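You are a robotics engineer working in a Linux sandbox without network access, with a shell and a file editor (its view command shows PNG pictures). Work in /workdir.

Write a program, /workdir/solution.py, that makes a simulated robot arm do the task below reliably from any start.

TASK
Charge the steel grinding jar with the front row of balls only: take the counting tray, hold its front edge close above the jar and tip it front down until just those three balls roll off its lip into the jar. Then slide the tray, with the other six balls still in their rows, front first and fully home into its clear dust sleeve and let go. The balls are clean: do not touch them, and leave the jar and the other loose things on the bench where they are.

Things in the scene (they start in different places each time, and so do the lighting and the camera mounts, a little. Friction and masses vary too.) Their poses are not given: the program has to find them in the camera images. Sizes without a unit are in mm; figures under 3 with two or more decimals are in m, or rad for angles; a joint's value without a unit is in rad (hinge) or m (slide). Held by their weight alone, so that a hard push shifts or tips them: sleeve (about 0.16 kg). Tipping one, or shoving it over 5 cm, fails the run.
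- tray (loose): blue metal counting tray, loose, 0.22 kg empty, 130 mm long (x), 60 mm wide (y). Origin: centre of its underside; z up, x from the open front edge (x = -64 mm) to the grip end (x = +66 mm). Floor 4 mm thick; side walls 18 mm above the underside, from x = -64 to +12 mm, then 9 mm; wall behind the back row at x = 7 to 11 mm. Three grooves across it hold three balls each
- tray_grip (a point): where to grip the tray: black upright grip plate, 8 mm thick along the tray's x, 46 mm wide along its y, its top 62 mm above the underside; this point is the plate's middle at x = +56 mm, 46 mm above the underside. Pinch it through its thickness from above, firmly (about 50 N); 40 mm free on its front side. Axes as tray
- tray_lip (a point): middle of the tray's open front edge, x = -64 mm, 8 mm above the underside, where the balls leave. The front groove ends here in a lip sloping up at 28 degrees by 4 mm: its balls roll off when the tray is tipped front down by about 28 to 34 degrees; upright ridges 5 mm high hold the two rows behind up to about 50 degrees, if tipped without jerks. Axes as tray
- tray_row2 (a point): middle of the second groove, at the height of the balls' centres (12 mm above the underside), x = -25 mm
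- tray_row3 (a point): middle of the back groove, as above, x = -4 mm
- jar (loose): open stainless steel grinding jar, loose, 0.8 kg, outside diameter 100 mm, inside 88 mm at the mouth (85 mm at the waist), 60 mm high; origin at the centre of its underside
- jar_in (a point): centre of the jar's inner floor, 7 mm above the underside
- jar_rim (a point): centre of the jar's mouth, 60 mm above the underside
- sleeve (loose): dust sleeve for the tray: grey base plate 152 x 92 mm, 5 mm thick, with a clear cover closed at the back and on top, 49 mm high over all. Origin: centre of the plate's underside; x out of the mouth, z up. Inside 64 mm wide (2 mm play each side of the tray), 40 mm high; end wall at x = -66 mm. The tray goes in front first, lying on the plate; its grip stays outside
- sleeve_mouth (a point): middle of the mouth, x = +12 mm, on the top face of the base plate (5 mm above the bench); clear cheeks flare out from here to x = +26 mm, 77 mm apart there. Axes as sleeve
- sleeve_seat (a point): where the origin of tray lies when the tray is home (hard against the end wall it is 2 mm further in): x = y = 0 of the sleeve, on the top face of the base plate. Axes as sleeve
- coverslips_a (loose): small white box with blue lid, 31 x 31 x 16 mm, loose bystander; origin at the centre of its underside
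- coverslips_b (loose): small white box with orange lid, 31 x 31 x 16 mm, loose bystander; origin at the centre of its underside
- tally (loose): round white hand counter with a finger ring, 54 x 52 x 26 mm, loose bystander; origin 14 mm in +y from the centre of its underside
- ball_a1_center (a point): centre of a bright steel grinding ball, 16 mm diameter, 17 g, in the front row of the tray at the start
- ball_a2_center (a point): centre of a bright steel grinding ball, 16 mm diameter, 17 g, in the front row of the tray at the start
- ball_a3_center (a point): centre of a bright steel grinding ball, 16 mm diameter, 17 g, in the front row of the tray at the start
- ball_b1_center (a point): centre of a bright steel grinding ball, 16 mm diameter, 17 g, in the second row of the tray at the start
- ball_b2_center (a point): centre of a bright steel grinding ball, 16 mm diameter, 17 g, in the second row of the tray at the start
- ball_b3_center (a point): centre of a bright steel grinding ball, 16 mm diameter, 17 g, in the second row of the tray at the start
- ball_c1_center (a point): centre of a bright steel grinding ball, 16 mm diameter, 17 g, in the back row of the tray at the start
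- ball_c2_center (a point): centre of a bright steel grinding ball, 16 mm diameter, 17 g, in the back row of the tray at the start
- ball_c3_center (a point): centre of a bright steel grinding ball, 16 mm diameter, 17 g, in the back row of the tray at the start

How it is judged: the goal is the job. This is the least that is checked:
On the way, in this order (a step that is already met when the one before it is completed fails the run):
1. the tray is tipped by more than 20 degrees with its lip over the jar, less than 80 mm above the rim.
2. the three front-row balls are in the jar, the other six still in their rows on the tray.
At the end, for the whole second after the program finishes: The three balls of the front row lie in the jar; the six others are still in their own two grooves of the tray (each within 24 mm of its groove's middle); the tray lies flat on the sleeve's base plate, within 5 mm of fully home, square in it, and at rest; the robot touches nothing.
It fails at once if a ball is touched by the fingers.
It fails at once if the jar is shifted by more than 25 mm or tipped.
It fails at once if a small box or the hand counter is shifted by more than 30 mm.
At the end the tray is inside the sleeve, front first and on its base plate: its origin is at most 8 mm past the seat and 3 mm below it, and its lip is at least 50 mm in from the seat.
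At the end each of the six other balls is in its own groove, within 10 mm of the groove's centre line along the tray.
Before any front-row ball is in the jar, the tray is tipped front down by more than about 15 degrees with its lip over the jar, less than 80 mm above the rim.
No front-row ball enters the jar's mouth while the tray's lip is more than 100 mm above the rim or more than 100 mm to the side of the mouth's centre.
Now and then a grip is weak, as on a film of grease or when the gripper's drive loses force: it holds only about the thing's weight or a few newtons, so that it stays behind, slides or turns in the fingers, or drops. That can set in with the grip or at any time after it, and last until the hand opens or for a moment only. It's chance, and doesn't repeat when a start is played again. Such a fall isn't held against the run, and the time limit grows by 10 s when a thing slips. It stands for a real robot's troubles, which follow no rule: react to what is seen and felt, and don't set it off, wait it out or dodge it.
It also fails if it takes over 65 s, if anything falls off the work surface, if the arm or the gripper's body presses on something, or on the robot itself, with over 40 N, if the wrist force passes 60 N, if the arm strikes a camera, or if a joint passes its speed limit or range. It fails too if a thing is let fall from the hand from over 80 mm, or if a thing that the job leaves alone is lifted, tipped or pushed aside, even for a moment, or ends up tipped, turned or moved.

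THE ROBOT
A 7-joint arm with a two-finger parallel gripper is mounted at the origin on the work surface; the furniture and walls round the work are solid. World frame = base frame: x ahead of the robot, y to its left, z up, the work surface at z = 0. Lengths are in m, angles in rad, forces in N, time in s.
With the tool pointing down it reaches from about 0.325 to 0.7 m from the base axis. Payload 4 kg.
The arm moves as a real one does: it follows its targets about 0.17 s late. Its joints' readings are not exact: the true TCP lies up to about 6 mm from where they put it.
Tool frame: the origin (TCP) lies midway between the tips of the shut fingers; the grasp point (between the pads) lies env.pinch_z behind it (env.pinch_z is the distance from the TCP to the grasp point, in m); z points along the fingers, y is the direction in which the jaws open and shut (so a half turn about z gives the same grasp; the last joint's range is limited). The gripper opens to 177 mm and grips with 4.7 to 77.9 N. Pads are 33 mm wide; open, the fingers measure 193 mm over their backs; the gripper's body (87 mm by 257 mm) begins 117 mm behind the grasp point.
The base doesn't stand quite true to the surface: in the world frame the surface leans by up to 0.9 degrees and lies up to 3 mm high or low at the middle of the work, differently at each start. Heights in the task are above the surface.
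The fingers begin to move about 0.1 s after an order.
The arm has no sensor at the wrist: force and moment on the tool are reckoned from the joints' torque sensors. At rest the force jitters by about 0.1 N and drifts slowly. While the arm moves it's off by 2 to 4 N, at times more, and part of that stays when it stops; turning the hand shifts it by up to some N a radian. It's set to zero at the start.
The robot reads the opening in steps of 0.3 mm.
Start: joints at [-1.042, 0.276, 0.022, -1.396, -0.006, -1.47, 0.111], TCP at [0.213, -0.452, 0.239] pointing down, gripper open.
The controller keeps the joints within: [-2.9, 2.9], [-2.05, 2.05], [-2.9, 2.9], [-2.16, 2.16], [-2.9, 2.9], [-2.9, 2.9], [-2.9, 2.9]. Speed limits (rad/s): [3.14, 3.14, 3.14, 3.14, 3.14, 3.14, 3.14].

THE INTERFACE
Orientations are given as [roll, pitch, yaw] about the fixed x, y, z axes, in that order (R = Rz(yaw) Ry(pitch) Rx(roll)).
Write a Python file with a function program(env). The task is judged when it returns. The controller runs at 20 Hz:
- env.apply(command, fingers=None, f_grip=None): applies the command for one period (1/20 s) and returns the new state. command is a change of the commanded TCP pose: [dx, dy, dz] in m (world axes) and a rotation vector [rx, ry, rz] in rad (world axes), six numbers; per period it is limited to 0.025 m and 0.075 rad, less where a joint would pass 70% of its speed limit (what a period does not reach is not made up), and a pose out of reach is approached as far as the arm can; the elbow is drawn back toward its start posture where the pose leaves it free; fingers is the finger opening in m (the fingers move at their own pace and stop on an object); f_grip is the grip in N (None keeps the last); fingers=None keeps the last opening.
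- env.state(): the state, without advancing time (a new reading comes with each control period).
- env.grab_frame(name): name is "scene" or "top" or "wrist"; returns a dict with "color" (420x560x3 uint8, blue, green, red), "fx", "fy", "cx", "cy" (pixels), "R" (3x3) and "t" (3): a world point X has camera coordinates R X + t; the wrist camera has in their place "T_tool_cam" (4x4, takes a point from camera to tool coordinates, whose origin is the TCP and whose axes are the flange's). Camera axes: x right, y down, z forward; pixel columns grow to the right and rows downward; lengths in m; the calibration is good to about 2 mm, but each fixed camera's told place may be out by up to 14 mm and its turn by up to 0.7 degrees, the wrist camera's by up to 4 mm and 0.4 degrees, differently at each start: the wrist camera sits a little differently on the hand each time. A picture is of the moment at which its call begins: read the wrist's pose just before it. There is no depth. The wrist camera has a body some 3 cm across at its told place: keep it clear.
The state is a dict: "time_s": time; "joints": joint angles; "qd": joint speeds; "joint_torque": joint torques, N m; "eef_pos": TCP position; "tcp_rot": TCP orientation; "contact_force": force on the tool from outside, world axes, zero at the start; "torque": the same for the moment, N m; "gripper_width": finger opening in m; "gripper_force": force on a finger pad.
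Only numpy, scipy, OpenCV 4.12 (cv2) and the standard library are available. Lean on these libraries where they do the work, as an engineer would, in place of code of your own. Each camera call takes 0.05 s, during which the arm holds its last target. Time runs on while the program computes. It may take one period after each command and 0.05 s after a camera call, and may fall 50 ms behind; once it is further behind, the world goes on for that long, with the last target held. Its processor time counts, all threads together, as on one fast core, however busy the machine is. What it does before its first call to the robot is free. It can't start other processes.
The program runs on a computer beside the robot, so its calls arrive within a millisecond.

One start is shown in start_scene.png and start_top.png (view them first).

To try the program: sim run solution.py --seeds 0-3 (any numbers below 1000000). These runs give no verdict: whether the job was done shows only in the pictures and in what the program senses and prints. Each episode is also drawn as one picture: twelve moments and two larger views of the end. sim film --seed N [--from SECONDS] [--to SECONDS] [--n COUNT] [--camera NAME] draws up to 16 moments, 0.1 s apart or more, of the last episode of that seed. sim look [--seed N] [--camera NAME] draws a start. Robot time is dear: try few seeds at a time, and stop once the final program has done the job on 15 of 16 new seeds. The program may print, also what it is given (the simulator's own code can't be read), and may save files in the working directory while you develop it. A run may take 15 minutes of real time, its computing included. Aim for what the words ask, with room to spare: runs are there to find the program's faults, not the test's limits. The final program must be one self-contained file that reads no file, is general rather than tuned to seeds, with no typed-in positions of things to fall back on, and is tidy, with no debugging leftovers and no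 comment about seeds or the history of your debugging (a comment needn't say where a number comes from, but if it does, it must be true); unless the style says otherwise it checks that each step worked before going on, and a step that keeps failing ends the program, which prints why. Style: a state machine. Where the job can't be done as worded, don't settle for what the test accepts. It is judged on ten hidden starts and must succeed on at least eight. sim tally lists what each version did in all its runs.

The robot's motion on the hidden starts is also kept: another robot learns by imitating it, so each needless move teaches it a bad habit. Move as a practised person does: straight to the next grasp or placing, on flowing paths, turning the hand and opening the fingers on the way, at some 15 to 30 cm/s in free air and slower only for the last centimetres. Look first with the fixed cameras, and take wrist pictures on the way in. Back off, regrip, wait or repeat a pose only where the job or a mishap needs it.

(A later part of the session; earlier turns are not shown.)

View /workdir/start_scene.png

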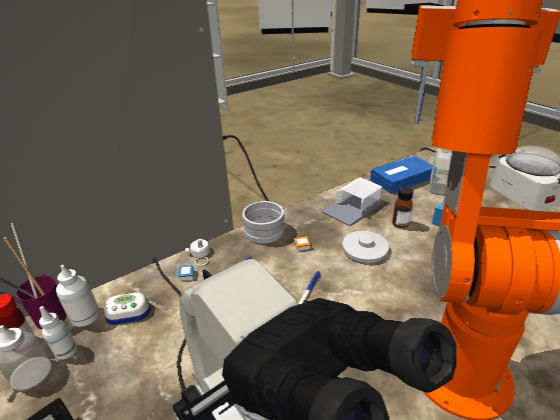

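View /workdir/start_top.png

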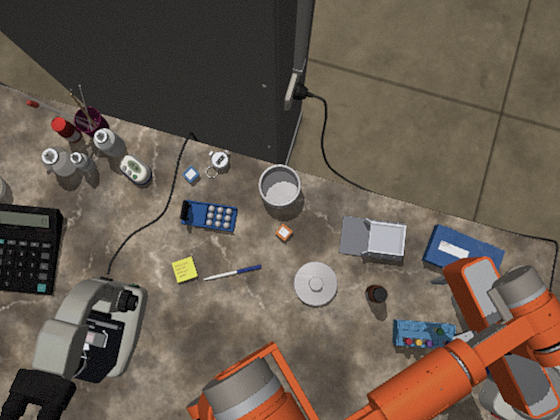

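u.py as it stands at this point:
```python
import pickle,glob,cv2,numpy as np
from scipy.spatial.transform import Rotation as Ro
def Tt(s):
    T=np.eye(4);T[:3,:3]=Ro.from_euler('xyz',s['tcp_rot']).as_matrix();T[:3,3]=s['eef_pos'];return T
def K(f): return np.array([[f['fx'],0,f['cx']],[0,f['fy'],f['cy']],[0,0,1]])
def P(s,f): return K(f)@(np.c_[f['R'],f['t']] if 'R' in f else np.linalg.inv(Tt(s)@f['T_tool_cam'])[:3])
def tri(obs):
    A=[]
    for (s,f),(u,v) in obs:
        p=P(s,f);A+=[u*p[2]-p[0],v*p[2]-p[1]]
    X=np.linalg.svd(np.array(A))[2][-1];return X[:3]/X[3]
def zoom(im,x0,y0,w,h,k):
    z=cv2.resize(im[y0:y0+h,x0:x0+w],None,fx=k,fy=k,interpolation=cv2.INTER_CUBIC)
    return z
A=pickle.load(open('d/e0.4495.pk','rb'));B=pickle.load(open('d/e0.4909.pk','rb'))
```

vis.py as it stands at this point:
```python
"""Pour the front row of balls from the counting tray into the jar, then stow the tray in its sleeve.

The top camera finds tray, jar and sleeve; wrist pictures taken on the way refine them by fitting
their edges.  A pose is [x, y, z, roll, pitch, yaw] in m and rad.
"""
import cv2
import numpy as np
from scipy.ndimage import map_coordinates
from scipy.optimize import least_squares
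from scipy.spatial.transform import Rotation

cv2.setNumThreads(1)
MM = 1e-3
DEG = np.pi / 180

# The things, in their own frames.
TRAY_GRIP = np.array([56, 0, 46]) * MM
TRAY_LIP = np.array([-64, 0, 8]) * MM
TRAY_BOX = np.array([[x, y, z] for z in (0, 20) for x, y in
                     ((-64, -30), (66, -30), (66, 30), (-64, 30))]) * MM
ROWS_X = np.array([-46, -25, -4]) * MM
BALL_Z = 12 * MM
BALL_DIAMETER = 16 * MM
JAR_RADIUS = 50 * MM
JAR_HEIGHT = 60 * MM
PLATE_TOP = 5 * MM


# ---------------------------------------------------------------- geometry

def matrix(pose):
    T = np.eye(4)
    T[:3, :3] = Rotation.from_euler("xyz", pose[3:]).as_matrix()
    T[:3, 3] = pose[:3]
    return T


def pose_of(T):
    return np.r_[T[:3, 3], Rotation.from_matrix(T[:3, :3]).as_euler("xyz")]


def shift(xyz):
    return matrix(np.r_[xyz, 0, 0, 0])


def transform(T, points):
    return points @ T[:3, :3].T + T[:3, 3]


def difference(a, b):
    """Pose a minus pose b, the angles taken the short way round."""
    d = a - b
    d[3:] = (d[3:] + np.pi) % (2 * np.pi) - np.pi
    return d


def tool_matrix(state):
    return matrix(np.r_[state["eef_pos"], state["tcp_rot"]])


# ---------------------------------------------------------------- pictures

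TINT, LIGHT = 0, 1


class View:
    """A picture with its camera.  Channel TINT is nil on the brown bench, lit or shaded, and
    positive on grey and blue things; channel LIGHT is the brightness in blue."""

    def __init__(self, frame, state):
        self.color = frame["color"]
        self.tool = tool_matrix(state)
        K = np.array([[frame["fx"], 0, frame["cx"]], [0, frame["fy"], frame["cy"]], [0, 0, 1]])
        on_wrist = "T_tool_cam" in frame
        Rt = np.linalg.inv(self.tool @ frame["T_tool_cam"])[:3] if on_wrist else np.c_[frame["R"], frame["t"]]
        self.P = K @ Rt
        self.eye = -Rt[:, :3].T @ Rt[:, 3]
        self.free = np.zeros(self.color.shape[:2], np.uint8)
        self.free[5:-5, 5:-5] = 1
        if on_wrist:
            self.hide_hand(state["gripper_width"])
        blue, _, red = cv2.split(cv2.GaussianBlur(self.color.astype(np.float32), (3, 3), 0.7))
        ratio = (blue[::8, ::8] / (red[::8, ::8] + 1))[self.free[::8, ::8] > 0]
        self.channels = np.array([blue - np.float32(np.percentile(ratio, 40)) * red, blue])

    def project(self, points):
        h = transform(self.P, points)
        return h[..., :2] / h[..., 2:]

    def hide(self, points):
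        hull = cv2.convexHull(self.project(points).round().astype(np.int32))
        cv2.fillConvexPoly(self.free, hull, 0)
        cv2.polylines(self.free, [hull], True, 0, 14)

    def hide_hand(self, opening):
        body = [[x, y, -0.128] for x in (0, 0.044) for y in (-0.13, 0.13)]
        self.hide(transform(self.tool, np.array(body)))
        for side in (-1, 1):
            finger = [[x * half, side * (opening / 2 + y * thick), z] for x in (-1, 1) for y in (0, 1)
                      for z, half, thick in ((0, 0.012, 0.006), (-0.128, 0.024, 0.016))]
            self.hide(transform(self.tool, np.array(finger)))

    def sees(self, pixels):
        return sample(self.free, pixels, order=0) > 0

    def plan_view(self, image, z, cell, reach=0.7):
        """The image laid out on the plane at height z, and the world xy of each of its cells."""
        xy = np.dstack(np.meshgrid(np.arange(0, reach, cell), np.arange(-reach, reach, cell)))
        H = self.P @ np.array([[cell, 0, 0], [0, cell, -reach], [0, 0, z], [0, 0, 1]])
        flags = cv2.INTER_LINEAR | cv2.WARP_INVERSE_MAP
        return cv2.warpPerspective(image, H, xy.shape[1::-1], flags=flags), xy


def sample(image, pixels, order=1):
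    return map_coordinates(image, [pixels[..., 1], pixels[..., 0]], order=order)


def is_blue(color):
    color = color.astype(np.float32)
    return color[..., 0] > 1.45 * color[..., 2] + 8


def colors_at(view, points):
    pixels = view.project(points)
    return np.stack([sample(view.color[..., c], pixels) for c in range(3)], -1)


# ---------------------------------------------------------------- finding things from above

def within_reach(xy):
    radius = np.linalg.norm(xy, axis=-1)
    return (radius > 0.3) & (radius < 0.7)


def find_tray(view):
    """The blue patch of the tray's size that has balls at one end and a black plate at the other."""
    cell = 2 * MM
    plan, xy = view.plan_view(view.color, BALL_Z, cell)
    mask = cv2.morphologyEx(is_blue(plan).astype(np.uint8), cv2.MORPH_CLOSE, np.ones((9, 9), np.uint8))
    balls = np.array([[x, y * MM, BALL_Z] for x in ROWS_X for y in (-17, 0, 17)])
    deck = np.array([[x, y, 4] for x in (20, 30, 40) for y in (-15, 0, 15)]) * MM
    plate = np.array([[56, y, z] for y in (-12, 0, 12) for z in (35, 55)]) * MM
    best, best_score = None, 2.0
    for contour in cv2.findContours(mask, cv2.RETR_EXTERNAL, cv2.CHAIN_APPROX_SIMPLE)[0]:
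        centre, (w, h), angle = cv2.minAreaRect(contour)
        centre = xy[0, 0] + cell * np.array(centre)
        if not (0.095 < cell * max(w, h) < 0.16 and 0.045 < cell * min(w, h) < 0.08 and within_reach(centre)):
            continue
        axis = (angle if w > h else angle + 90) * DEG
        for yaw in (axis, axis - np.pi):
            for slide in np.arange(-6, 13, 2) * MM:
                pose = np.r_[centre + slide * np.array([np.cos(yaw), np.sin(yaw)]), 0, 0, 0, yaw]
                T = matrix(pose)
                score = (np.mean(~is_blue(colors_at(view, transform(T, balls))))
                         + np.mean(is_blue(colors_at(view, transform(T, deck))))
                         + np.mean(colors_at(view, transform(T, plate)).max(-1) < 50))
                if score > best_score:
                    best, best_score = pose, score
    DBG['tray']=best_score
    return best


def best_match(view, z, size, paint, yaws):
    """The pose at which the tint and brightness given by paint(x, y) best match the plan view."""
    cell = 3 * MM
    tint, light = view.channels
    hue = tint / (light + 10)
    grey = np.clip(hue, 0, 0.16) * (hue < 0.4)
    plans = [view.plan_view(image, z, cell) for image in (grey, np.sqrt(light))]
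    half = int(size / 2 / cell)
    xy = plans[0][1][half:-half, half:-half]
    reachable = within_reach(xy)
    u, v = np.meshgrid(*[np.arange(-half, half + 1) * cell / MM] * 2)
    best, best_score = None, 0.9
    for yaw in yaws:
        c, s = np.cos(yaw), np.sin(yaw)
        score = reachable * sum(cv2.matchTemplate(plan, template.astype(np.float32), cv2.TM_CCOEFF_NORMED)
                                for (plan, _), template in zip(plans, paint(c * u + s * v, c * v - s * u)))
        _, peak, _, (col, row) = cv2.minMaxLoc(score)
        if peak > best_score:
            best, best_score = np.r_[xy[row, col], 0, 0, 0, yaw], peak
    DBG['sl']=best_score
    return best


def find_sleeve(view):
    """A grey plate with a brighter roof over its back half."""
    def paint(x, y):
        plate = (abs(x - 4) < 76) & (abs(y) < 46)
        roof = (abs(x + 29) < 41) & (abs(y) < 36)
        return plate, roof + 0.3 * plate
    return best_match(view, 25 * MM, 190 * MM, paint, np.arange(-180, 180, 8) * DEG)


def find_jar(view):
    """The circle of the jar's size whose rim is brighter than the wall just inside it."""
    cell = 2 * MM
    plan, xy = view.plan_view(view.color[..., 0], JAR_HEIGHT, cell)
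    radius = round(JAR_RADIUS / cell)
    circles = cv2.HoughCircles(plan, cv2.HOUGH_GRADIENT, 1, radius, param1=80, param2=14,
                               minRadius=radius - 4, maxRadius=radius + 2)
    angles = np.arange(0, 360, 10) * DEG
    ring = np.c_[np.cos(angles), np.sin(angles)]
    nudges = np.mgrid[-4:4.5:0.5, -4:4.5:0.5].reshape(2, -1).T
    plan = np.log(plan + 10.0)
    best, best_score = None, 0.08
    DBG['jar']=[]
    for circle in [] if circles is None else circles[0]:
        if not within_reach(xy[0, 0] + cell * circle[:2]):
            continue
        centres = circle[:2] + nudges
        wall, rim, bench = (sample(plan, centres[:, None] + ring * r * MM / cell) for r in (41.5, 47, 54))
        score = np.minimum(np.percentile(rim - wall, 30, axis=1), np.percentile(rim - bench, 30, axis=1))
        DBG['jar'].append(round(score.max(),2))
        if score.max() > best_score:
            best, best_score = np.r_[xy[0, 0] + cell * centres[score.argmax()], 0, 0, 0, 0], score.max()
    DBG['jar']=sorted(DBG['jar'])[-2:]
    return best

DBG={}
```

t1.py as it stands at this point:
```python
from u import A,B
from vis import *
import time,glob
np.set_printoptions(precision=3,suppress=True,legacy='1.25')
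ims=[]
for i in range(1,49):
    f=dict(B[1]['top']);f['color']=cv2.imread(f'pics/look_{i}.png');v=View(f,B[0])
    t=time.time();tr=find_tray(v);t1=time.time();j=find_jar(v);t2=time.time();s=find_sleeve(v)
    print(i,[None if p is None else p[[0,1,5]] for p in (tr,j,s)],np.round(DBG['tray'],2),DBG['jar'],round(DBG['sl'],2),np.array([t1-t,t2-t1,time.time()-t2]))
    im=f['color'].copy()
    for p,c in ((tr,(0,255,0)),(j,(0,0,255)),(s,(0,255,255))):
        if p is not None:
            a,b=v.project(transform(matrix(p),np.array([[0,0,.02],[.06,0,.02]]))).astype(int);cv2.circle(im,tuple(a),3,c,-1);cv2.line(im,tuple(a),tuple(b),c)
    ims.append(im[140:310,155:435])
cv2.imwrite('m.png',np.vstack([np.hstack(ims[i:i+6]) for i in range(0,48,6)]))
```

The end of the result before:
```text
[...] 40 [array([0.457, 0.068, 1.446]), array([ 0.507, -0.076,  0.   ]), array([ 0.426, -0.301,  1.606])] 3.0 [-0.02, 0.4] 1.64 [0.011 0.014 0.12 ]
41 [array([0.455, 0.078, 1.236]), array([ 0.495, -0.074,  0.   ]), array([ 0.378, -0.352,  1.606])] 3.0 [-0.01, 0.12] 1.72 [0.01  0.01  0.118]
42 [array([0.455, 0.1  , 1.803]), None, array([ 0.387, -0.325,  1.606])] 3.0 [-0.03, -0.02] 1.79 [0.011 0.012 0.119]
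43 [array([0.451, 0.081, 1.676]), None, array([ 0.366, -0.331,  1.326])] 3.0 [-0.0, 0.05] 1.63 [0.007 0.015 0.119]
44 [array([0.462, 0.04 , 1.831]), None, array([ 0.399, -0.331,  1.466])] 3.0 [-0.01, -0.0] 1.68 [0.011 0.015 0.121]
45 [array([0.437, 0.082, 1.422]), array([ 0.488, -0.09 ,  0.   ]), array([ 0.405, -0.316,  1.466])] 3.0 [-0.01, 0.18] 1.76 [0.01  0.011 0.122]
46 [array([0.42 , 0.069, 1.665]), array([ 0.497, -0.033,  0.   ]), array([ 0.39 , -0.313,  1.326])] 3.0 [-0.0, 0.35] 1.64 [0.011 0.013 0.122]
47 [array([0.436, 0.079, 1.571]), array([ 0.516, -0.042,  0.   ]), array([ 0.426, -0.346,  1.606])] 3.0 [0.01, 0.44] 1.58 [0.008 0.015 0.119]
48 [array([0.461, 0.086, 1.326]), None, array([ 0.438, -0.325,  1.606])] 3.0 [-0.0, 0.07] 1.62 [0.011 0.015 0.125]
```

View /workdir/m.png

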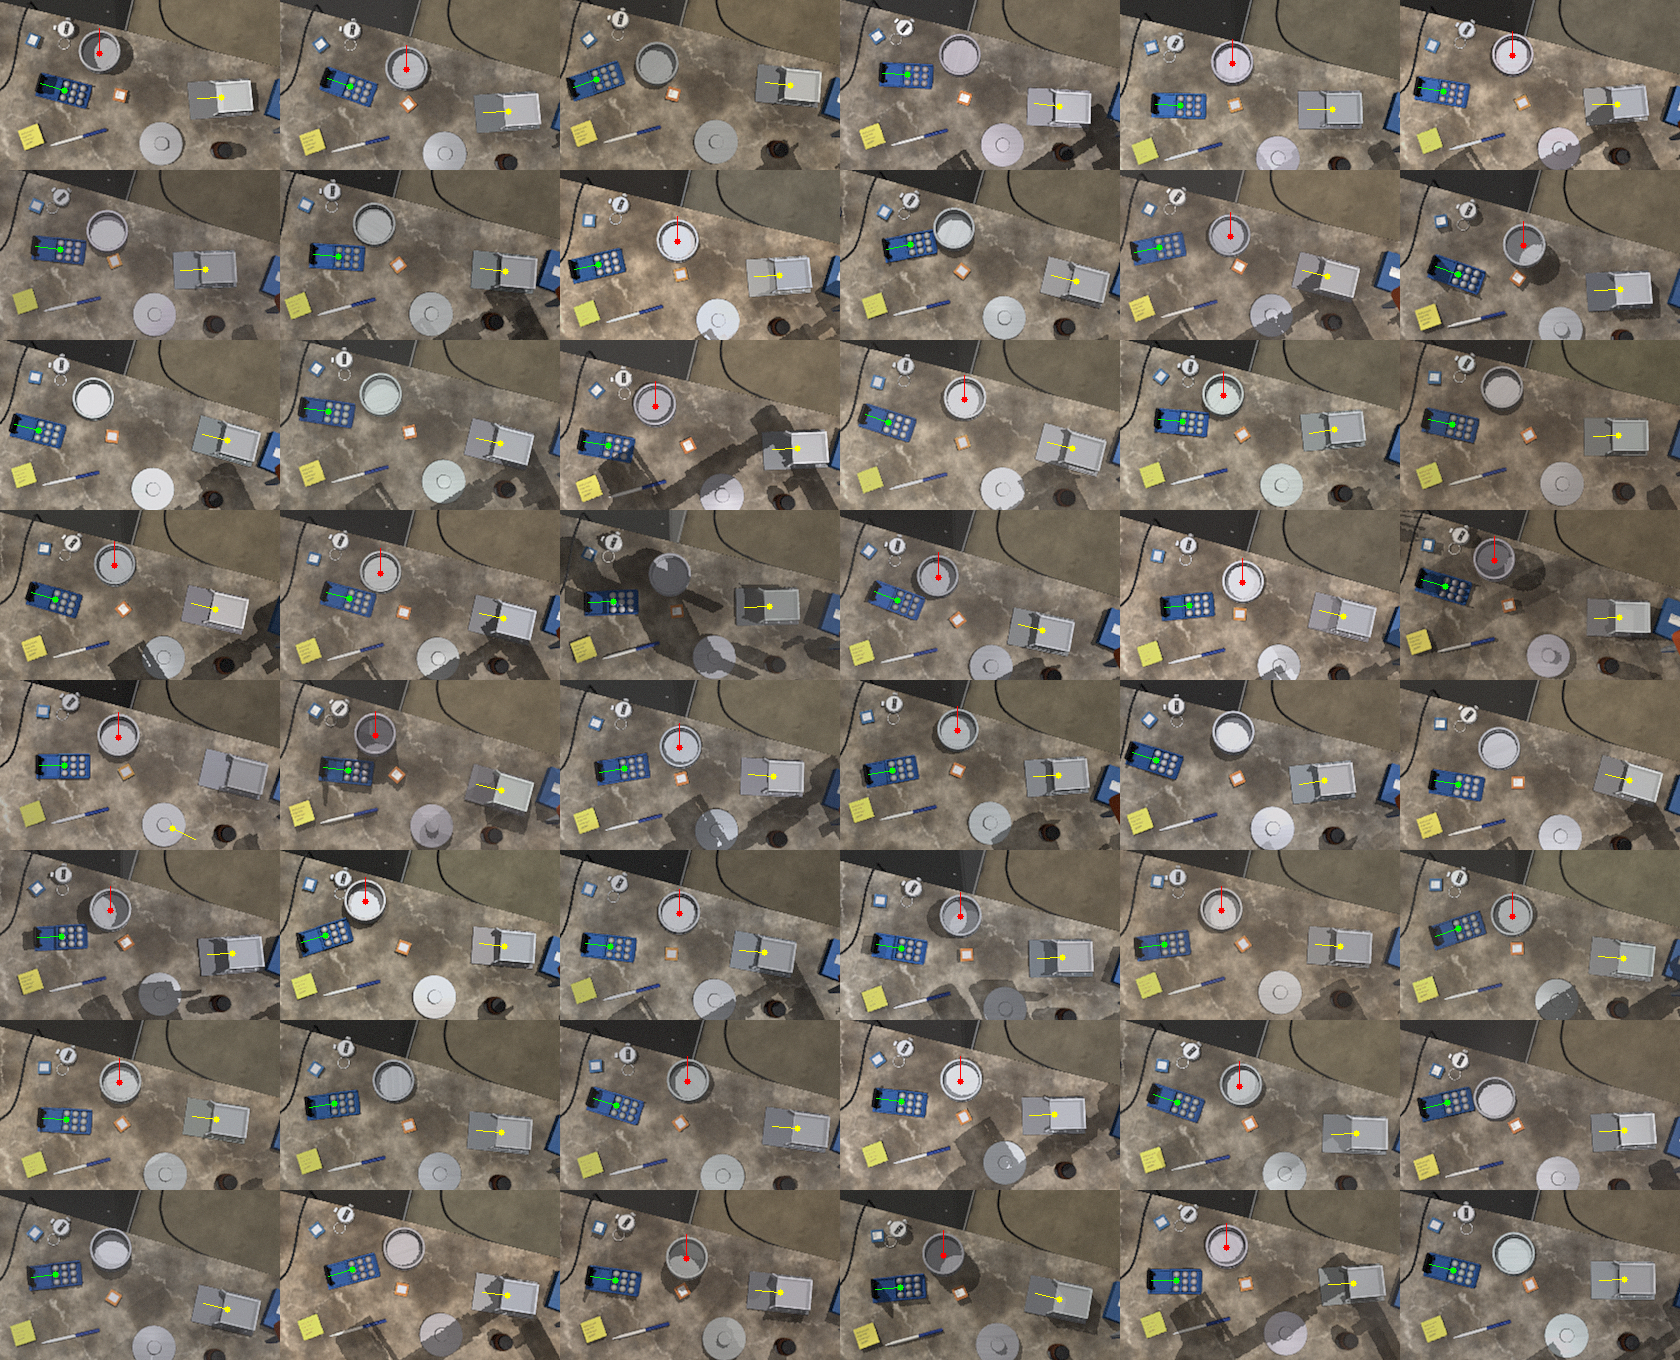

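```bash
cd /workdir; python3 - <<'E'
s=open('vis.py').read()
a=s.index('def best_match'); 
s=s[:a]+'''def find_outline(view, edges, yaws):
    """The pose on the bench at which the given edges best match the picture's."""
    cell, half = 2 * MM, 48
    fields = {}
    for z, channel in set(zip(edges.points[:, 2], edges.channel)):
        plan, xy = view.plan_view(view.channels[channel], z, cell)
        slope = np.dstack([cv2.Sobel(plan, cv2.CV_32F, *d, scale=1 / 8) for d in ((1, 0), (0, 1))])
        fields[z, channel] = -slope / (np.linalg.norm(slope, axis=2, keepdims=True) + FAINT[channel])
    xy = xy[half:-half, half:-half]
    reachable = within_reach(xy)
    best, best_score = None, 0.25
    tot=0
    for yaw in yaws:
        T = matrix([0, 0, 0, 0, 0, yaw])
        cols, rows = (transform(T, edges.points)[:, :2] / cell + half).round().astype(int).T
        normals = transform(T, edges.normals)[:, :2] / len(rows)
        score = 0
        for (z, channel), field in fields.items():
            mine = (edges.points[:, 2] == z) & (edges.channel == channel)
            template = np.zeros((2 * half + 1, 2 * half + 1, 2), np.float32)
            np.add.at(template, (rows[mine], cols[mine]), normals[mine])
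            score = score + cv2.matchTemplate(field, template, cv2.TM_CCORR)
        tot=np.maximum(tot,score*reachable)
        _, peak, _, (col, row) = cv2.minMaxLoc(score * reachable)
        if peak > best_score:
            best, best_score = np.r_[xy[row, col], 0, 0, 0, yaw], peak
    DBG['o']=np.array([best_score,tot[np.linalg.norm(xy-best[:2],axis=2)>.03].max()])
    return best

DBG={}
'''
s=s.replace('''TINT, LIGHT = 0, 1
''','''TINT, LIGHT = 0, 1
FAINT = np.array([1.0, 2.5], np.float32)    # the least slope per pixel that counts as an edge, by channel
''')
s=s.replace('''# ---------------------------------------------------------------- finding things from above
''','''# ---------------------------------------------------------------- edge models

class Edges:
    """Points on a thing's level edges, each with the direction in which its channel falls."""

    def __init__(self, *runs):
        table = np.vstack(runs)
        self.points, self.normals = table[:, :3] * MM, table[:, 3:6]
        self.foot, self.channel = table[:, 6] * MM, table[:, 7].astype(int)


def outline(corners, z, channel, foot=None, spacing=3):
    """Edge points along a polyline (mm) whose channel is higher on its left.  Where the wall below
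    the edge faces the camera, the edge is seen at the height of the wall's foot."""
    rows = []
    for a, b in zip(np.array(corners[:-1]), np.array(corners[1:])):
        length = np.linalg.norm(b - a)
        count = max(1, round(length / spacing) - 1)
        dx, dy = (b - a) / length
        rows += [[*xy, z, dy, -dx, 0, z if foot is None else foot, channel]
                 for xy in np.linspace(a, b, count + 2)[1:-1]]
    return rows


def circle(radius):
    angles = np.linspace(0, 2 * np.pi, 81)
    return radius * np.c_[np.cos(angles), np.sin(angles)]


TRAY_EDGES = Edges(
    outline([(-64, -30), (12, -30)], 18, TINT, foot=0),
    outline([(12, -30), (66, -30)], 9, TINT, foot=0),
    outline([(66, 30), (12, 30)], 9, TINT, foot=0),
    outline([(12, 30), (-64, 30)], 18, TINT, foot=0),
    outline([(-64, 26), (-64, -26)], 8, TINT, foot=0, spacing=2))
JAR_EDGES = Edges(
    outline(circle(50), 60, LIGHT),
    outline(circle(44)[::-1], 60, LIGHT))
SLEEVE_EDGES = Edges(
    outline([(12, -35), (12, 35), (-70, 35), (-70, -35), (12, -35)], 49, LIGHT),
    outline([(26, -46), (80, -46), (80, 46), (26, 46)], 5, TINT, foot=0))


# ---------------------------------------------------------------- finding things from above
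''')
open('vis.py','w').write(s)
E
cat > t1.py <<'E'
from u import A,B
from vis import *
import time,glob
np.set_printoptions(precision=3,suppress=True,legacy='1.25')
sift=cv2.SIFT_create();m=np.zeros((420,560),np.uint8);cv2.fillPoly(m,[np.array([[150,150],[430,235],[430,330],[150,330]])],1)
k0,d0=sift.detectAndCompute(B[1]['top']['color'],m)
for i in range(1,49):
    f=dict(B[1]['top']);f['color']=cv2.imread(f'pics/look_{i}.png');v=View(f,B[0])
    k,d=sift.detectAndCompute(f['color'],None);ms=cv2.BFMatcher(crossCheck=True).match(d0,d)
    M,inl=cv2.estimateAffinePartial2D(np.array([k0[x.queryIdx].pt for x in ms]),np.array([k[x.trainIdx].pt for x in ms]),ransacReprojThreshold=1.5)
    v.P=np.vstack([M,[0,0,1]])@v.P
    t=time.time();tr=find_tray(v);t1=time.time();j=find_outline(v,JAR_EDGES,[0]);a=DBG['o'];t2=time.time();s=find_outline(v,SLEEVE_EDGES,np.arange(-180,180,6)*DEG)
    print(i,inl.sum(),*[None if p is None else p[[0,1,5]] for p in (tr,j,s)],a,DBG['o'],'cab %.3f'%((np.array([.611,-.065])-j[:2])@[.97,-.24]),np.array([t2-t1,time.time()-t2]))
E
python3 t1.py
python3 - <<'E'
from u import *
def z(x,y,x0,y0,ox,oy): return (x0+(x-ox+.5)/4-.5,y0+(y-oy+.5)/4-.5)
def pl(o,uv,h):
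    p=P(*o);H=np.c_[p[:,:2],p[:,2]*h+p[:,3]];X=np.linalg.solve(H,[*uv,1]);return X[:2]/X[2]*1000
print(tri([(A[2][5],z(106,61,330,145,0,0)),(A[2][6],z(307,620,360,150,0,560))]),tri([(A[2][5],z(393,141,330,145,0,0)),(A[2][6],z(708,723,360,150,0,560))]))
r=np.array([pl(A[2][5],z(*p,330,145,0,0),.049) for p in [(393,141),(724,185),(650,458),(330,419)]]+[pl(A[2][5],z(*p,330,145,0,0),.005) for p in [(106,61),(643,127),(53,378)]])
ex=r[0]+r[3]-r[1]-r[2];ex/=np.linalg.norm(ex);print((r-(r[0]+r[3])/2)@np.array([ex,[-ex[1],ex[0]]]).T+[12,0])
E
```

```text
1 81 [0.422 0.048 1.277] [ 0.514 -0.038  0.   ] [ 0.39  -0.33   1.571] [0.799 0.389] [0.841 0.539] cab 0.101 [0.028 1.642]
2 235 [0.445 0.046 1.228] [ 0.486 -0.088  0.   ] [ 0.386 -0.332  1.676] [0.726 0.433] [0.792 0.546] cab 0.116 [0.029 1.626]
3 64 [0.441 0.103 1.875] [ 0.474 -0.044  0.   ] [ 0.414 -0.36   1.466] [0.725 0.402] [0.834 0.586] cab 0.138 [0.029 1.638]
4 42 [0.461 0.048 1.499] [ 0.502 -0.08   0.   ] [ 0.372 -0.32   1.466] [0.605 0.378] [0.828 0.564] cab 0.102 [0.029 1.611]
5 70 [0.419 0.048 1.506] [ 0.514 -0.08   0.   ] [ 0.396 -0.312  1.571] [0.769 0.422] [0.862 0.534] cab 0.090 [0.028 1.658]
6 51 [0.433 0.102 1.378] [ 0.516 -0.072  0.   ] [ 0.392 -0.322  1.676] [0.763 0.389] [0.771 0.593] cab 0.090 [0.03  1.625]
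7 62 [0.441 0.054 1.48 ] [ 0.484 -0.062  0.   ] [ 0.398 -0.304  1.571] [0.67  0.382] [0.76  0.516] cab 0.124 [0.029 1.652]
8 46 [0.427 0.037 1.48 ] [ 0.5  -0.05  0.  ] [ 0.38  -0.358  1.466] [0.659 0.325] [0.834 0.548] cab 0.111 [0.03  1.652]
9 61 [0.431 0.104 1.768] [ 0.478 -0.088  0.   ] [ 0.39  -0.332  1.571] [0.779 0.379] [0.793 0.572] cab 0.123 [0.028 1.624]
10 66 [0.462 0.05  1.761] [ 0.5   -0.056  0.   ] [ 0.374 -0.354  1.361] [0.589 0.393] [0.788 0.573] cab 0.110 [0.028 1.673]
11 49 [0.461 0.09  1.732] [ 0.482 -0.084  0.   ] [ 0.374 -0.318  1.257] [0.735 0.36 ] [0.828 0.557] cab 0.121 [0.035 1.682]
12 50 [0.415 0.065 1.228] [ 0.484 -0.092  0.   ] [ 0.378 -0.322  1.676] [0.787 0.459] [0.782 0.535] cab 0.117 [0.028 1.669]
13 52 [0.423 0.101 1.34 ] [ 0.502 -0.03   0.   ] [ 0.408 -0.36   1.361] [0.65  0.422] [0.804 0.714] cab 0.114 [0.028 1.62 ]
14 46 [0.46  0.095 1.394] [ 0.494 -0.034  0.   ] [ 0.372 -0.316  1.257] [0.661 0.373] [0.815 0.541] cab 0.121 [0.029 1.707]
15 42 [0.413 0.089 1.363] [ 0.506 -0.026  0.   ] [ 0.39  -0.36   1.571] [0.892 0.406] [0.887 0.674] cab 0.111 [0.03 1.65]
16 57 [0.449 0.092 1.238] [ 0.502 -0.092  0.   ] [ 0.38  -0.348  1.257] [0.731 0.358] [0.811 0.572] cab 0.099 [0.028 1.6  ]
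17 61 [0.443 0.061 1.456] [ 0.506 -0.04   0.   ] [ 0.42  -0.31   1.676] [0.691 0.391] [0.828 0.555] cab 0.108 [0.028 1.623]
18 56 [0.432 0.079 1.331] [ 0.516 -0.042  0.   ] [ 0.394 -0.314  1.571] [0.571 0.417] [0.838 0.526] cab 0.098 [0.03  1.632]
19 42 [0.431 0.082 1.272] [ 0.512 -0.064  0.   ] [ 0.402 -0.312  1.361] [0.716 0.373] [0.829 0.609] cab 0.096 [0.03  1.685]
20 49 [0.438 0.034 1.272] [ 0.498 -0.046  0.   ] [ 0.378 -0.342  1.257] [0.745 0.406] [0.762 0.61 ] cab 0.114 [0.029 1.673]
21 27 [0.426 0.062 1.571] [ 0.484 -0.078  0.   ] [ 0.404 -0.314  1.571] [0.551 0.418] [0.828 0.51 ] cab 0.120 [0.029 1.649]
22 62 [0.443 0.051 1.232] [ 0.5   -0.046  0.   ] [ 0.374 -0.302  1.361] [0.728 0.392] [0.798 0.541] cab 0.112 [0.029 1.688]
23 63 [0.432 0.042 1.666] [ 0.488 -0.09   0.   ] [ 0.406 -0.338  1.361] [0.864 0.432] [0.814 0.569] cab 0.113 [0.032 1.69 ]
24 37 [0.449 0.076 1.292] [ 0.516 -0.044  0.   ] [ 0.38  -0.35   1.571] [0.886 0.389] [0.853 0.664] cab 0.097 [0.029 1.629]
25 45 [0.428 0.06  1.571] [ 0.498 -0.072  0.   ] [ 0.406 -0.35   1.361] [0.747 0.398] [0.769 0.55 ] cab 0.108 [0.028 1.655]
26 35 [0.417 0.025 1.469] [ 0.504 -0.04   0.   ] [ 0.374 -0.346  1.257] [0.894 0.406] [0.778 0.553] cab 0.110 [0.03  1.646]
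27 53 [0.44  0.046 1.723] [ 0.488 -0.094  0.   ] [ 0.414 -0.32   1.571] [0.859 0.413] [0.774 0.563] cab 0.112 [0.028 1.613]
28 52 [0.411 0.063 1.759] [ 0.51  -0.098  0.   ] [ 0.402 -0.346  1.676] [0.71  0.389] [0.829 0.542] cab 0.090 [0.029 1.635]
29 72 [0.459 0.097 1.234] [ 0.516 -0.092  0.   ] [ 0.394 -0.306  1.676] [0.674 0.397] [0.796 0.536] cab 0.086 [0.028 1.666]
30 50 [0.411 0.066 1.398] [ 0.496 -0.034  0.   ] [ 0.418 -0.348  1.257] [0.655 0.433] [0.842 0.637] cab 0.119 [0.029 1.675]
31 37 [0.424 0.062 1.623] [ 0.488 -0.058  0.   ] [ 0.384 -0.354  1.676] [0.817 0.402] [0.828 0.644] cab 0.121 [0.039 1.681]
32 66 [0.435 0.084 1.893] [ 0.518 -0.012  0.   ] [ 0.406 -0.352  1.466] [0.677 0.429] [0.854 0.593] cab 0.103 [0.029 1.659]
33 41 [0.417 0.071 1.435] [ 0.496 -0.096  0.   ] [ 0.396 -0.302  1.361] [0.721 0.378] [0.819 0.521] cab 0.104 [0.029 1.644]
34 42 [0.435 0.073 1.387] [ 0.508 -0.074  0.   ] [ 0.406 -0.318  1.571] [0.828 0.374] [0.879 0.557] cab 0.098 [0.029 1.656]
35 56 [0.409 0.099 1.676] [ 0.486 -0.046  0.   ] [ 0.388 -0.328  1.466] [0.714 0.395] [0.807 0.559] cab 0.126 [0.03  1.621]
36 73 [0.459 0.058 1.884] [ 0.488 -0.072  0.   ] [ 0.384 -0.338  1.466] [0.775 0.293] [0.808 0.571] cab 0.118 [0.029 1.631]
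37 62 [0.42  0.058 1.502] [ 0.51  -0.074  0.   ] [ 0.416 -0.308  1.361] [0.705 0.454] [0.781 0.582] cab 0.096 [0.029 1.653]
38 75 [0.452 0.077 1.703] [ 0.506 -0.066  0.   ] [ 0.386 -0.328  1.466] [0.692 0.386] [0.831 0.502] cab 0.102 [0.028 1.624]
39 78 [0.455 0.073 1.268] [ 0.512 -0.098  0.   ] [ 0.396 -0.358  1.466] [0.742 0.422] [0.761 0.61 ] cab 0.088 [0.029 1.668]
40 56 [0.438 0.068 1.435] [ 0.486 -0.078  0.   ] [ 0.398 -0.304  1.571] [0.846 0.422] [0.893 0.562] cab 0.118 [0.029 1.678]
41 65 [0.451 0.08  1.249] [ 0.494 -0.07   0.   ] [ 0.384 -0.348  1.571] [0.807 0.396] [0.853 0.677] cab 0.112 [0.029 1.645]
42 65 [0.468 0.086 1.796] [ 0.476 -0.028  0.   ] [ 0.4   -0.34   1.571] [0.58 0.4 ] [0.783 0.539] cab 0.140 [0.03  1.654]
43 60 [0.457 0.061 1.709] [ 0.518 -0.07   0.   ] [ 0.382 -0.354  1.361] [0.657 0.422] [0.84  0.548] cab 0.089 [0.03  1.623]
44 41 [0.449 0.03  1.802] [ 0.494 -0.096  0.   ] [ 0.374 -0.34   1.361] [0.787 0.304] [0.864 0.567] cab 0.106 [0.029 1.656]
45 50 [0.431 0.083 1.406] [ 0.48  -0.094  0.   ] [ 0.394 -0.318  1.466] [0.857 0.406] [0.828 0.536] cab 0.120 [0.029 1.639]
46 48 [0.429 0.052 1.65 ] [ 0.506 -0.052  0.   ] [ 0.394 -0.332  1.361] [0.805 0.427] [0.816 0.496] cab 0.105 [0.028 1.628]
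47 35 [0.417 0.081 1.544] [ 0.496 -0.044  0.   ] [ 0.4   -0.346  1.676] [0.844 0.377] [0.823 0.549] cab 0.117 [0.029 1.626]
48 62 [0.451 0.085 1.285] [ 0.482 -0.06   0.   ] [ 0.412 -0.322  1.571] [0.699 0.387] [0.803 0.517] cab 0.126 [0.028 1.6  ]
[ 0.46126677 -0.29001939  0.00252296] [ 0.44438362 -0.35172597  0.04543483]
[[ 12.30227012 -36.05984237]
 [-70.92087916 -35.88013474]
 [-72.7158121   35.88013474]
 [ 11.69772988  36.05984237]
 [ 74.5187107  -44.51184272]
 [-76.93427655 -45.78784982]
 [ 73.23313225  47.41756601]]
```

```bash
cd /workdir; python3 - <<'E'
s=open('vis.py').read()
s=s.replace("[(12, -35), (12, 35), (-70, 35), (-70, -35), (12, -35)]","[(12, -36), (12, 36), (-72, 36), (-72, -36), (12, -36)]").replace("(80, -46), (80, 46)","(76, -46), (76, 46)")
s=s.replace('''SLEEVE_EDGES = Edges(
    outline([(12, -36), (12, 36), (-72, 36), (-72, -36), (12, -36)], 49, LIGHT),
    outline(''','''ROOF = outline([(12, -36), (12, 36), (-72, 36), (-72, -36), (12, -36)], 49, LIGHT)
ROOF_EDGES = Edges(ROOF)
SLEEVE_EDGES = Edges(ROOF, outline(''')
s=s.replace('def find_outline(view, edges, yaws):','def find_outline(view, edges, yaws, cell):').replace('cell, half = 2 * MM, 48','half = int(np.linalg.norm(edges.points[:, :2], axis=1).max() / cell) + 1')
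s=s.replace("\nDBG={}\n","")
s+='''

# ---------------------------------------------------------------- refining with the wrist camera

def spread(xy, z, tilt, yaw):
    """Covariance of a pose from standard deviations in mm and degrees."""
    return np.diag(np.square([xy * MM, xy * MM, z * MM, tilt * DEG, tilt * DEG, yaw * DEG]))


class Thing:
    """A pose estimate and its covariance, improved by each wrist picture that shows the thing."""

    def __init__(self, edges, pose, covariance, rough=False):
        self.edges, self.pose, self.covariance, self.rough = edges, pose, covariance, rough
        self.seen_from = None

    def in_picture(self, view, pose):
        """The edge points that are in sight: model points, pixels, pixel normals and channels."""
        edges, T = self.edges, matrix(pose)
        points = edges.points.copy()
        facing = np.sum((transform(np.linalg.inv(T), view.eye) - points) * edges.normals, axis=1) > 0
        points[facing, 2] = edges.foot[facing]
        pixels = view.project(transform(T, points))
        along = view.project(transform(T, points + np.cross([0, 0, MM], edges.normals))) - pixels
        normals = along[:, ::-1] * [-1, 1] / np.linalg.norm(along, axis=1, keepdims=True)
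        seen = view.sees(pixels)
        return points[seen], pixels[seen], normals[seen], edges.channel[seen]

    def search(self, view):
        """The best match among the places to which the top camera's error may have put the thing."""
        moves = np.mgrid[-36:37:2, -36:37:2, 0:1].reshape(3, -1).T * MM
        points, _, normals, channel = (a[::2] for a in self.in_picture(view, self.pose))
        pixels = view.project(transform(matrix(self.pose), points) + moves[:, None])
        fall = view.fall(channel, pixels, 1.5 * normals, order=0)
        score = np.mean(fall / (abs(fall) + 2 * FAINT[channel]), axis=1)
        return self.pose + np.r_[moves[score.argmax()], 0, 0, 0]

    def fit(self, view, pose, span):
        """Fit to the strongest edges within span pixels.  Returns the pose, its covariance and the
        share of the points in sight that agree with it."""
        points, pixels, normals, channel = self.in_picture(view, pose)
        offsets = np.arange(-span, span + 0.1, 0.25)
        fall = view.fall(channel, pixels + offsets[:, None, None] * normals, normals)
        peak = fall.argmax(axis=0)
        found = (fall.max(axis=0) > FAINT[channel]) & (peak > 0) & (peak < len(offsets) - 1)
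        weight = np.maximum(fall - 0.6 * fall.max(axis=0), 1e-6) * (abs(offsets[:, None] - offsets[peak]) < 1.6)
        edge = pixels + (offsets @ weight / weight.sum(axis=0))[:, None] * normals
        points, edge, normals = points[found], edge[found], normals[found]
        root = np.linalg.cholesky(self.covariance)

        def misses(x):
            return np.sum((view.project(transform(matrix(self.pose + root @ x), points)) - edge) * normals, axis=1)

        def residuals(x):
            miss = misses(x)
            return np.r_[miss / np.hypot(1, miss / (0.3 * span)), x]

        result = least_squares(residuals, np.linalg.solve(root, pose - self.pose), method="lm", ftol=1e-3)
        covariance = root @ np.linalg.inv(result.jac.T @ result.jac) @ root.T
        return self.pose + root @ result.x, covariance, np.sum(abs(misses(result.x)) < 1) / max(len(found), 1)

    def share_in_sight(self, view):
        return len(self.in_picture(view, self.pose)[0]) / len(self.edges.points)

    def update(self, view, least_in_sight=0.6):
        """Take in a wrist picture; True if the thing was recognised in it."""
        if self.share_in_sight(view) < (0.85 if self.rough else least_in_sight):
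            return False
        if self.seen_from is not None:
            # The errors of the arm and of the camera's mount change as the hand moves and turns.
            moved = pose_of(np.linalg.inv(self.seen_from) @ view.tool)
            drift = 0.15 + 4 * np.linalg.norm(moved[:3]) + 3 * np.linalg.norm(moved[3:])
            self.covariance = self.covariance + spread(drift, drift / 2, drift / 10, drift / 10)
        pose = self.search(view) if self.rough else self.pose
        for span in (6, 3):
            pose, covariance, agreement = self.fit(view, pose, span)
        DBG['agree']=agreement
        if agreement < 0.55:
            return False
        self.pose, self.covariance, self.rough, self.seen_from = pose, covariance, False, view.tool
        return True

DBG={}
'''
s=s.replace('''    def plan_view(''','''    def fall(self, channel, pixels, step, order=1):
        """How much each point's channel falls per step across the given pixels."""
        layer = np.broadcast_to(channel, pixels.shape[:-1])
        before, after = (map_coordinates(self.channels, [layer, p[..., 1], p[..., 0]], order=order, mode="nearest")
                         for p in (pixels - step, pixels + step))
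        return (before - after) / 2

    def plan_view(''')
open('vis.py','w').write(s)
E
sed -i 's/JAR_EDGES,\[0\])/JAR_EDGES,[0],.002)/; s/np.arange(-180,180,6)\*DEG)/np.arange(-180,180,8)*DEG,.004)/' t1.py; python3 t1.py | cut -d']' -f3-
cat > t2.py <<'E'
from u import A,B
from vis import *
import time
np.set_printoptions(precision=2,suppress=True,legacy='1.25',linewidth=150)
U=np.r_[[1e3]*3,[1/DEG]*3]
for X in (A,B):
    v=View(X[1]['top'],X[0])
    for n,E,p in (('tray',TRAY_EDGES,find_tray(v)),('jar',JAR_EDGES,find_outline(v,JAR_EDGES,[0],.002)),('sl',SLEEVE_EDGES,find_outline(v,SLEEVE_EDGES,np.arange(-180,180,8)*DEG,.004))):
        th=Thing(E,p,spread(20,5,.6,5),True);print(n,p*U)
        for i,(s,f) in enumerate(X[2]):
            t=time.time();w=View(f,s);t1=time.time();DBG['agree']=None;ok=th.update(w);t2=time.time()
            if DBG['agree'] is not None:
                a=DBG['agree'];o=Thing(E,th.pose,spread(20,20,.6,5));o.update(w)
                print('  ',i,ok,round(a,2),th.pose*U,np.sqrt(np.diag(th.covariance))*U,(o.pose*U)[:3],int((t1-t)*1e3),int((t2-t1)*1e3))
E
python3 t2.py
```

```text
 [ 0.392 -0.328  1.606] [0.799 0.389] [0.917 0.632] cab 0.101 [0.042 0.433]
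 [ 0.388 -0.328  1.606] [0.726 0.433] [0.878 0.627] cab 0.116 [0.04  0.445]
 [ 0.416 -0.356  1.466] [0.725 0.402] [0.913 0.588] cab 0.138 [0.04  0.437]
 [ 0.372 -0.32   1.466] [0.605 0.378] [0.909 0.65 ] cab 0.102 [0.041 0.433]
 [ 0.396 -0.308  1.606] [0.769 0.422] [0.873 0.627] cab 0.090 [0.041 0.426]
 [ 0.392 -0.32   1.606] [0.763 0.389] [0.888 0.686] cab 0.090 [0.04  0.429]
 [ 0.4   -0.3    1.606] [0.67  0.382] [0.875 0.541] cab 0.124 [0.039 0.429]
 [ 0.38  -0.356  1.466] [0.659 0.325] [0.906 0.631] cab 0.111 [0.039 0.433]
 [ 0.388 -0.332  1.606] [0.779 0.379] [0.896 0.671] cab 0.123 [0.04  0.429]
 [ 0.376 -0.352  1.326] [0.589 0.393] [0.915 0.647] cab 0.110 [0.041 0.441]
 [ 0.376 -0.316  1.326] [0.735 0.36 ] [0.885 0.649] cab 0.121 [0.04  0.431]
 [ 0.38  -0.32   1.606] [0.787 0.459] [0.919 0.577] cab 0.117 [0.04  0.442]
 [ 0.408 -0.36   1.326] [0.65  0.422] [0.916 0.706] cab 0.114 [0.04 0.44]
 [ 0.372 -0.316  1.326] [0.661 0.373] [0.902 0.602] cab 0.121 [0.041 0.437]
 [ 0.392 -0.36   1.606] [0.892 0.406] [0.91  0.694] cab 0.111 [0.042 0.427]
 [ 0.38  -0.344  1.326] [0.731 0.358] [0.902 0.613] cab 0.099 [0.04  0.437]
 [ 0.42  -0.308  1.606] [0.691 0.391] [0.855 0.649] cab 0.108 [0.04  0.426]
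 [ 0.396 -0.312  1.606] [0.571 0.417] [0.862 0.622] cab 0.098 [0.039 0.419]
 [ 0.404 -0.308  1.326] [0.716 0.373] [0.907 0.631] cab 0.096 [0.04  0.423]
 [ 0.376 -0.34   1.326] [0.745 0.406] [0.92  0.636] cab 0.114 [0.041 0.427]
 [ 0.404 -0.312  1.606] [0.551 0.418] [0.87  0.569] cab 0.120 [0.04  0.435]
 [ 0.376 -0.3    1.326] [0.728 0.392] [0.815 0.607] cab 0.112 [0.039 0.419]
 [ 0.408 -0.336  1.326] [0.864 0.432] [0.913 0.668] cab 0.113 [0.039 0.422]
 [ 0.38  -0.348  1.606] [0.886 0.389] [0.898 0.692] cab 0.097 [0.039 0.423]
 [ 0.408 -0.348  1.326] [0.747 0.398] [0.909 0.692] cab 0.108 [0.04  0.427]
 [ 0.376 -0.344  1.326] [0.894 0.406] [0.902 0.57 ] cab 0.110 [0.039 0.422]
 [ 0.416 -0.316  1.466] [0.859 0.413] [0.878 0.61 ] cab 0.112 [0.039 0.423]
 [ 0.404 -0.344  1.606] [0.71  0.389] [0.851 0.618] cab 0.090 [0.039 0.419]
 [ 0.396 -0.304  1.606] [0.674 0.397] [0.881 0.569] cab 0.086 [0.039 0.42 ]
 [ 0.42  -0.344  1.326] [0.655 0.433] [0.877 0.68 ] cab 0.119 [0.039 0.425]
 [ 0.384 -0.352  1.606] [0.817 0.402] [0.861 0.676] cab 0.121 [0.041 0.432]
 [ 0.408 -0.348  1.466] [0.677 0.429] [0.917 0.726] cab 0.103 [0.041 0.423]
 [ 0.396 -0.3    1.326] [0.721 0.378] [0.825 0.585] cab 0.104 [0.04  0.423]
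 [ 0.408 -0.316  1.606] [0.828 0.374] [0.873 0.603] cab 0.098 [0.04  0.444]
 [ 0.388 -0.328  1.466] [0.714 0.395] [0.902 0.649] cab 0.126 [0.041 0.418]
 [ 0.384 -0.336  1.466] [0.775 0.293] [0.888 0.645] cab 0.118 [0.04  0.414]
 [ 0.416 -0.308  1.466] [0.705 0.454] [0.844 0.648] cab 0.096 [0.039 0.425]
 [ 0.388 -0.324  1.466] [0.692 0.386] [0.898 0.623] cab 0.102 [0.039 0.432]
 [ 0.396 -0.356  1.466] [0.742 0.422] [0.896 0.654] cab 0.088 [0.039 0.431]
 [ 0.396 -0.3    1.606] [0.846 0.422] [0.897 0.65 ] cab 0.118 [0.043 0.426]
 [ 0.384 -0.348  1.606] [0.807 0.396] [0.871 0.684] cab 0.112 [0.039 0.414]
 [ 0.4   -0.336  1.606] [0.58 0.4 ] [0.911 0.599] cab 0.140 [0.039 0.419]
 [ 0.384 -0.352  1.326] [0.657 0.422] [0.874 0.604] cab 0.089 [0.039 0.43 ]
 [ 0.376 -0.34   1.326] [0.787 0.304] [0.872 0.668] cab 0.106 [0.04  0.427]
 [ 0.392 -0.316  1.466] [0.857 0.406] [0.901 0.61 ] cab 0.120 [0.04 0.43]
 [ 0.396 -0.328  1.326] [0.805 0.427] [0.888 0.564] cab 0.105 [0.039 0.416]
 [ 0.4   -0.344  1.606] [0.844 0.377] [0.896 0.652] cab 0.117 [0.04  0.423]
 [ 0.416 -0.32   1.606] [0.699 0.387] [0.812 0.596] cab 0.126 [0.041 0.428]
tray [423.14 116.56   0.     0.     0.   107.82]
jar [456. -28.   0.   0.   0.   0.]
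   4 True 0.85 [464.72 -43.49  -1.21  -0.15   0.33   0.07] [0.4  0.93 0.95 0.41 0.4  4.99] [464.55 -43.69  -1.02] 3 19
   5 True 0.86 [464.19 -44.04  -1.03  -0.22   0.41   0.12] [0.34 0.66 0.69 0.34 0.34 4.96] [464.06 -44.15  -0.94] 2 7
   6 True 0.81 [464.23 -44.38  -0.71  -0.3    0.48  -0.03] [0.3  0.44 0.46 0.3  0.31 4.93] [464.17 -44.62  -0.36] 1 7
   7 True 0.77 [463.91 -45.12  -0.7   -0.28   0.46   0.02] [0.4  0.31 0.54 0.28 0.31 4.92] [463.91 -45.12  -0.7 ] 3 7
   9 True 0.77 [463.9  -45.08  -0.82  -0.23   0.46  -0.01] [0.38 0.29 0.5  0.27 0.31 4.9 ] [463.86 -45.24  -1.7 ] 2 7
sl [ 400. -336.    0.    0.    0.   84.]
   2 True 0.99 [ 410.37 -356.13   -0.62    0.18    1.05   82.86] [0.37 0.36 1.09 0.35 0.28 0.21] [ 410.15 -356.37    0.04] 3 17
   3 True 1.0 [ 408.63 -356.91   -1.49    0.31    1.29   82.97] [0.21 0.17 0.66 0.31 0.24 0.17] [ 408.53 -357.04   -1.6 ] 2 7
   4 True 1.0 [ 406.85 -358.96   -2.61    0.41    1.29   83.01] [0.22 0.26 0.54 0.3  0.22 0.17] [ 406.56 -359.38   -3.5 ] 1 7
   5 True 0.98 [ 406.4  -360.18   -3.25    0.54    1.3    83.01] [0.24 0.36 0.54 0.28 0.2  0.16] [ 405.97 -361.77   -5.7 ] 3 6
tray [444.75  46.01   0.     0.     0.    70.46]
   5 True 0.72 [434.28  52.89  -2.42   0.04  -0.06  70.51] [0.67 1.53 2.54 0.57 0.58 0.41] [427.63  66.51 -25.24] 1 16
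   6 True 0.98 [435.22  49.7    0.89   0.01   0.11  70.85] [0.3  0.55 1.04 0.55 0.55 0.25] [435.22  49.51   0.98] 2 6
jar [486. -88.   0.   0.   0.   0.]
   4 True 0.84 [476.78 -91.1    2.82   0.08  -0.02   0.  ] [0.45 0.8  0.89 0.46 0.47 5.  ] [476.79 -91.14   2.93] 1 15
   5 True 0.82 [476.76 -91.64   2.78   0.07  -0.05   0.03] [0.41 0.61 0.67 0.41 0.42 5.  ] [476.75 -91.58   2.52] 1 7
   6 True 0.65 [476.89 -92.4    2.78   0.05  -0.05  -0.04] [0.37 0.41 0.43 0.37 0.4  4.98] [476.97 -92.36   2.55] 1 8
   7 True 0.78 [477.05 -92.63   2.77   0.07  -0.03  -1.85] [0.46 0.37 0.57 0.36 0.39 1.92] [476.43 -93.66  -0.16] 1 7
   8 True 0.77 [476.86 -92.43   2.21   0.43  -0.12   0.02] [0.41 0.34 0.48 0.29 0.37 1.47] [476.66 -93.11   0.43] 3 7
   9 True 0.75 [476.81 -92.4    2.     0.57  -0.13   0.5 ] [0.39 0.34 0.45 0.26 0.35 1.38] [476.61 -92.94   0.74] 1 5
   10 True 0.79 [476.79 -92.42   1.84   0.69  -0.09   0.76] [0.37 0.42 0.45 0.23 0.32 1.34] [476.56 -93.76  -0.  ] 1 6
sl [ 388. -332.    0.    0.    0.   92.]
   2 True 0.99 [ 376.95 -330.95    1.81   -0.3     0.64   93.55] [0.3  0.44 1.1  0.36 0.28 0.21] [ 376.95 -331.14    2.23] 1 16
   3 True 1.0 [ 376.1  -332.14    0.37   -0.28    0.83   93.8 ] [0.21 0.19 0.69 0.32 0.24 0.17] [ 376.07 -332.27    0.08] 2 7
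   4 True 1.0 [ 375.69 -334.07   -1.56   -0.03    0.78   93.9 ] [0.28 0.24 0.58 0.31 0.22 0.17] [ 375.25 -334.45   -2.55] 2 5
```

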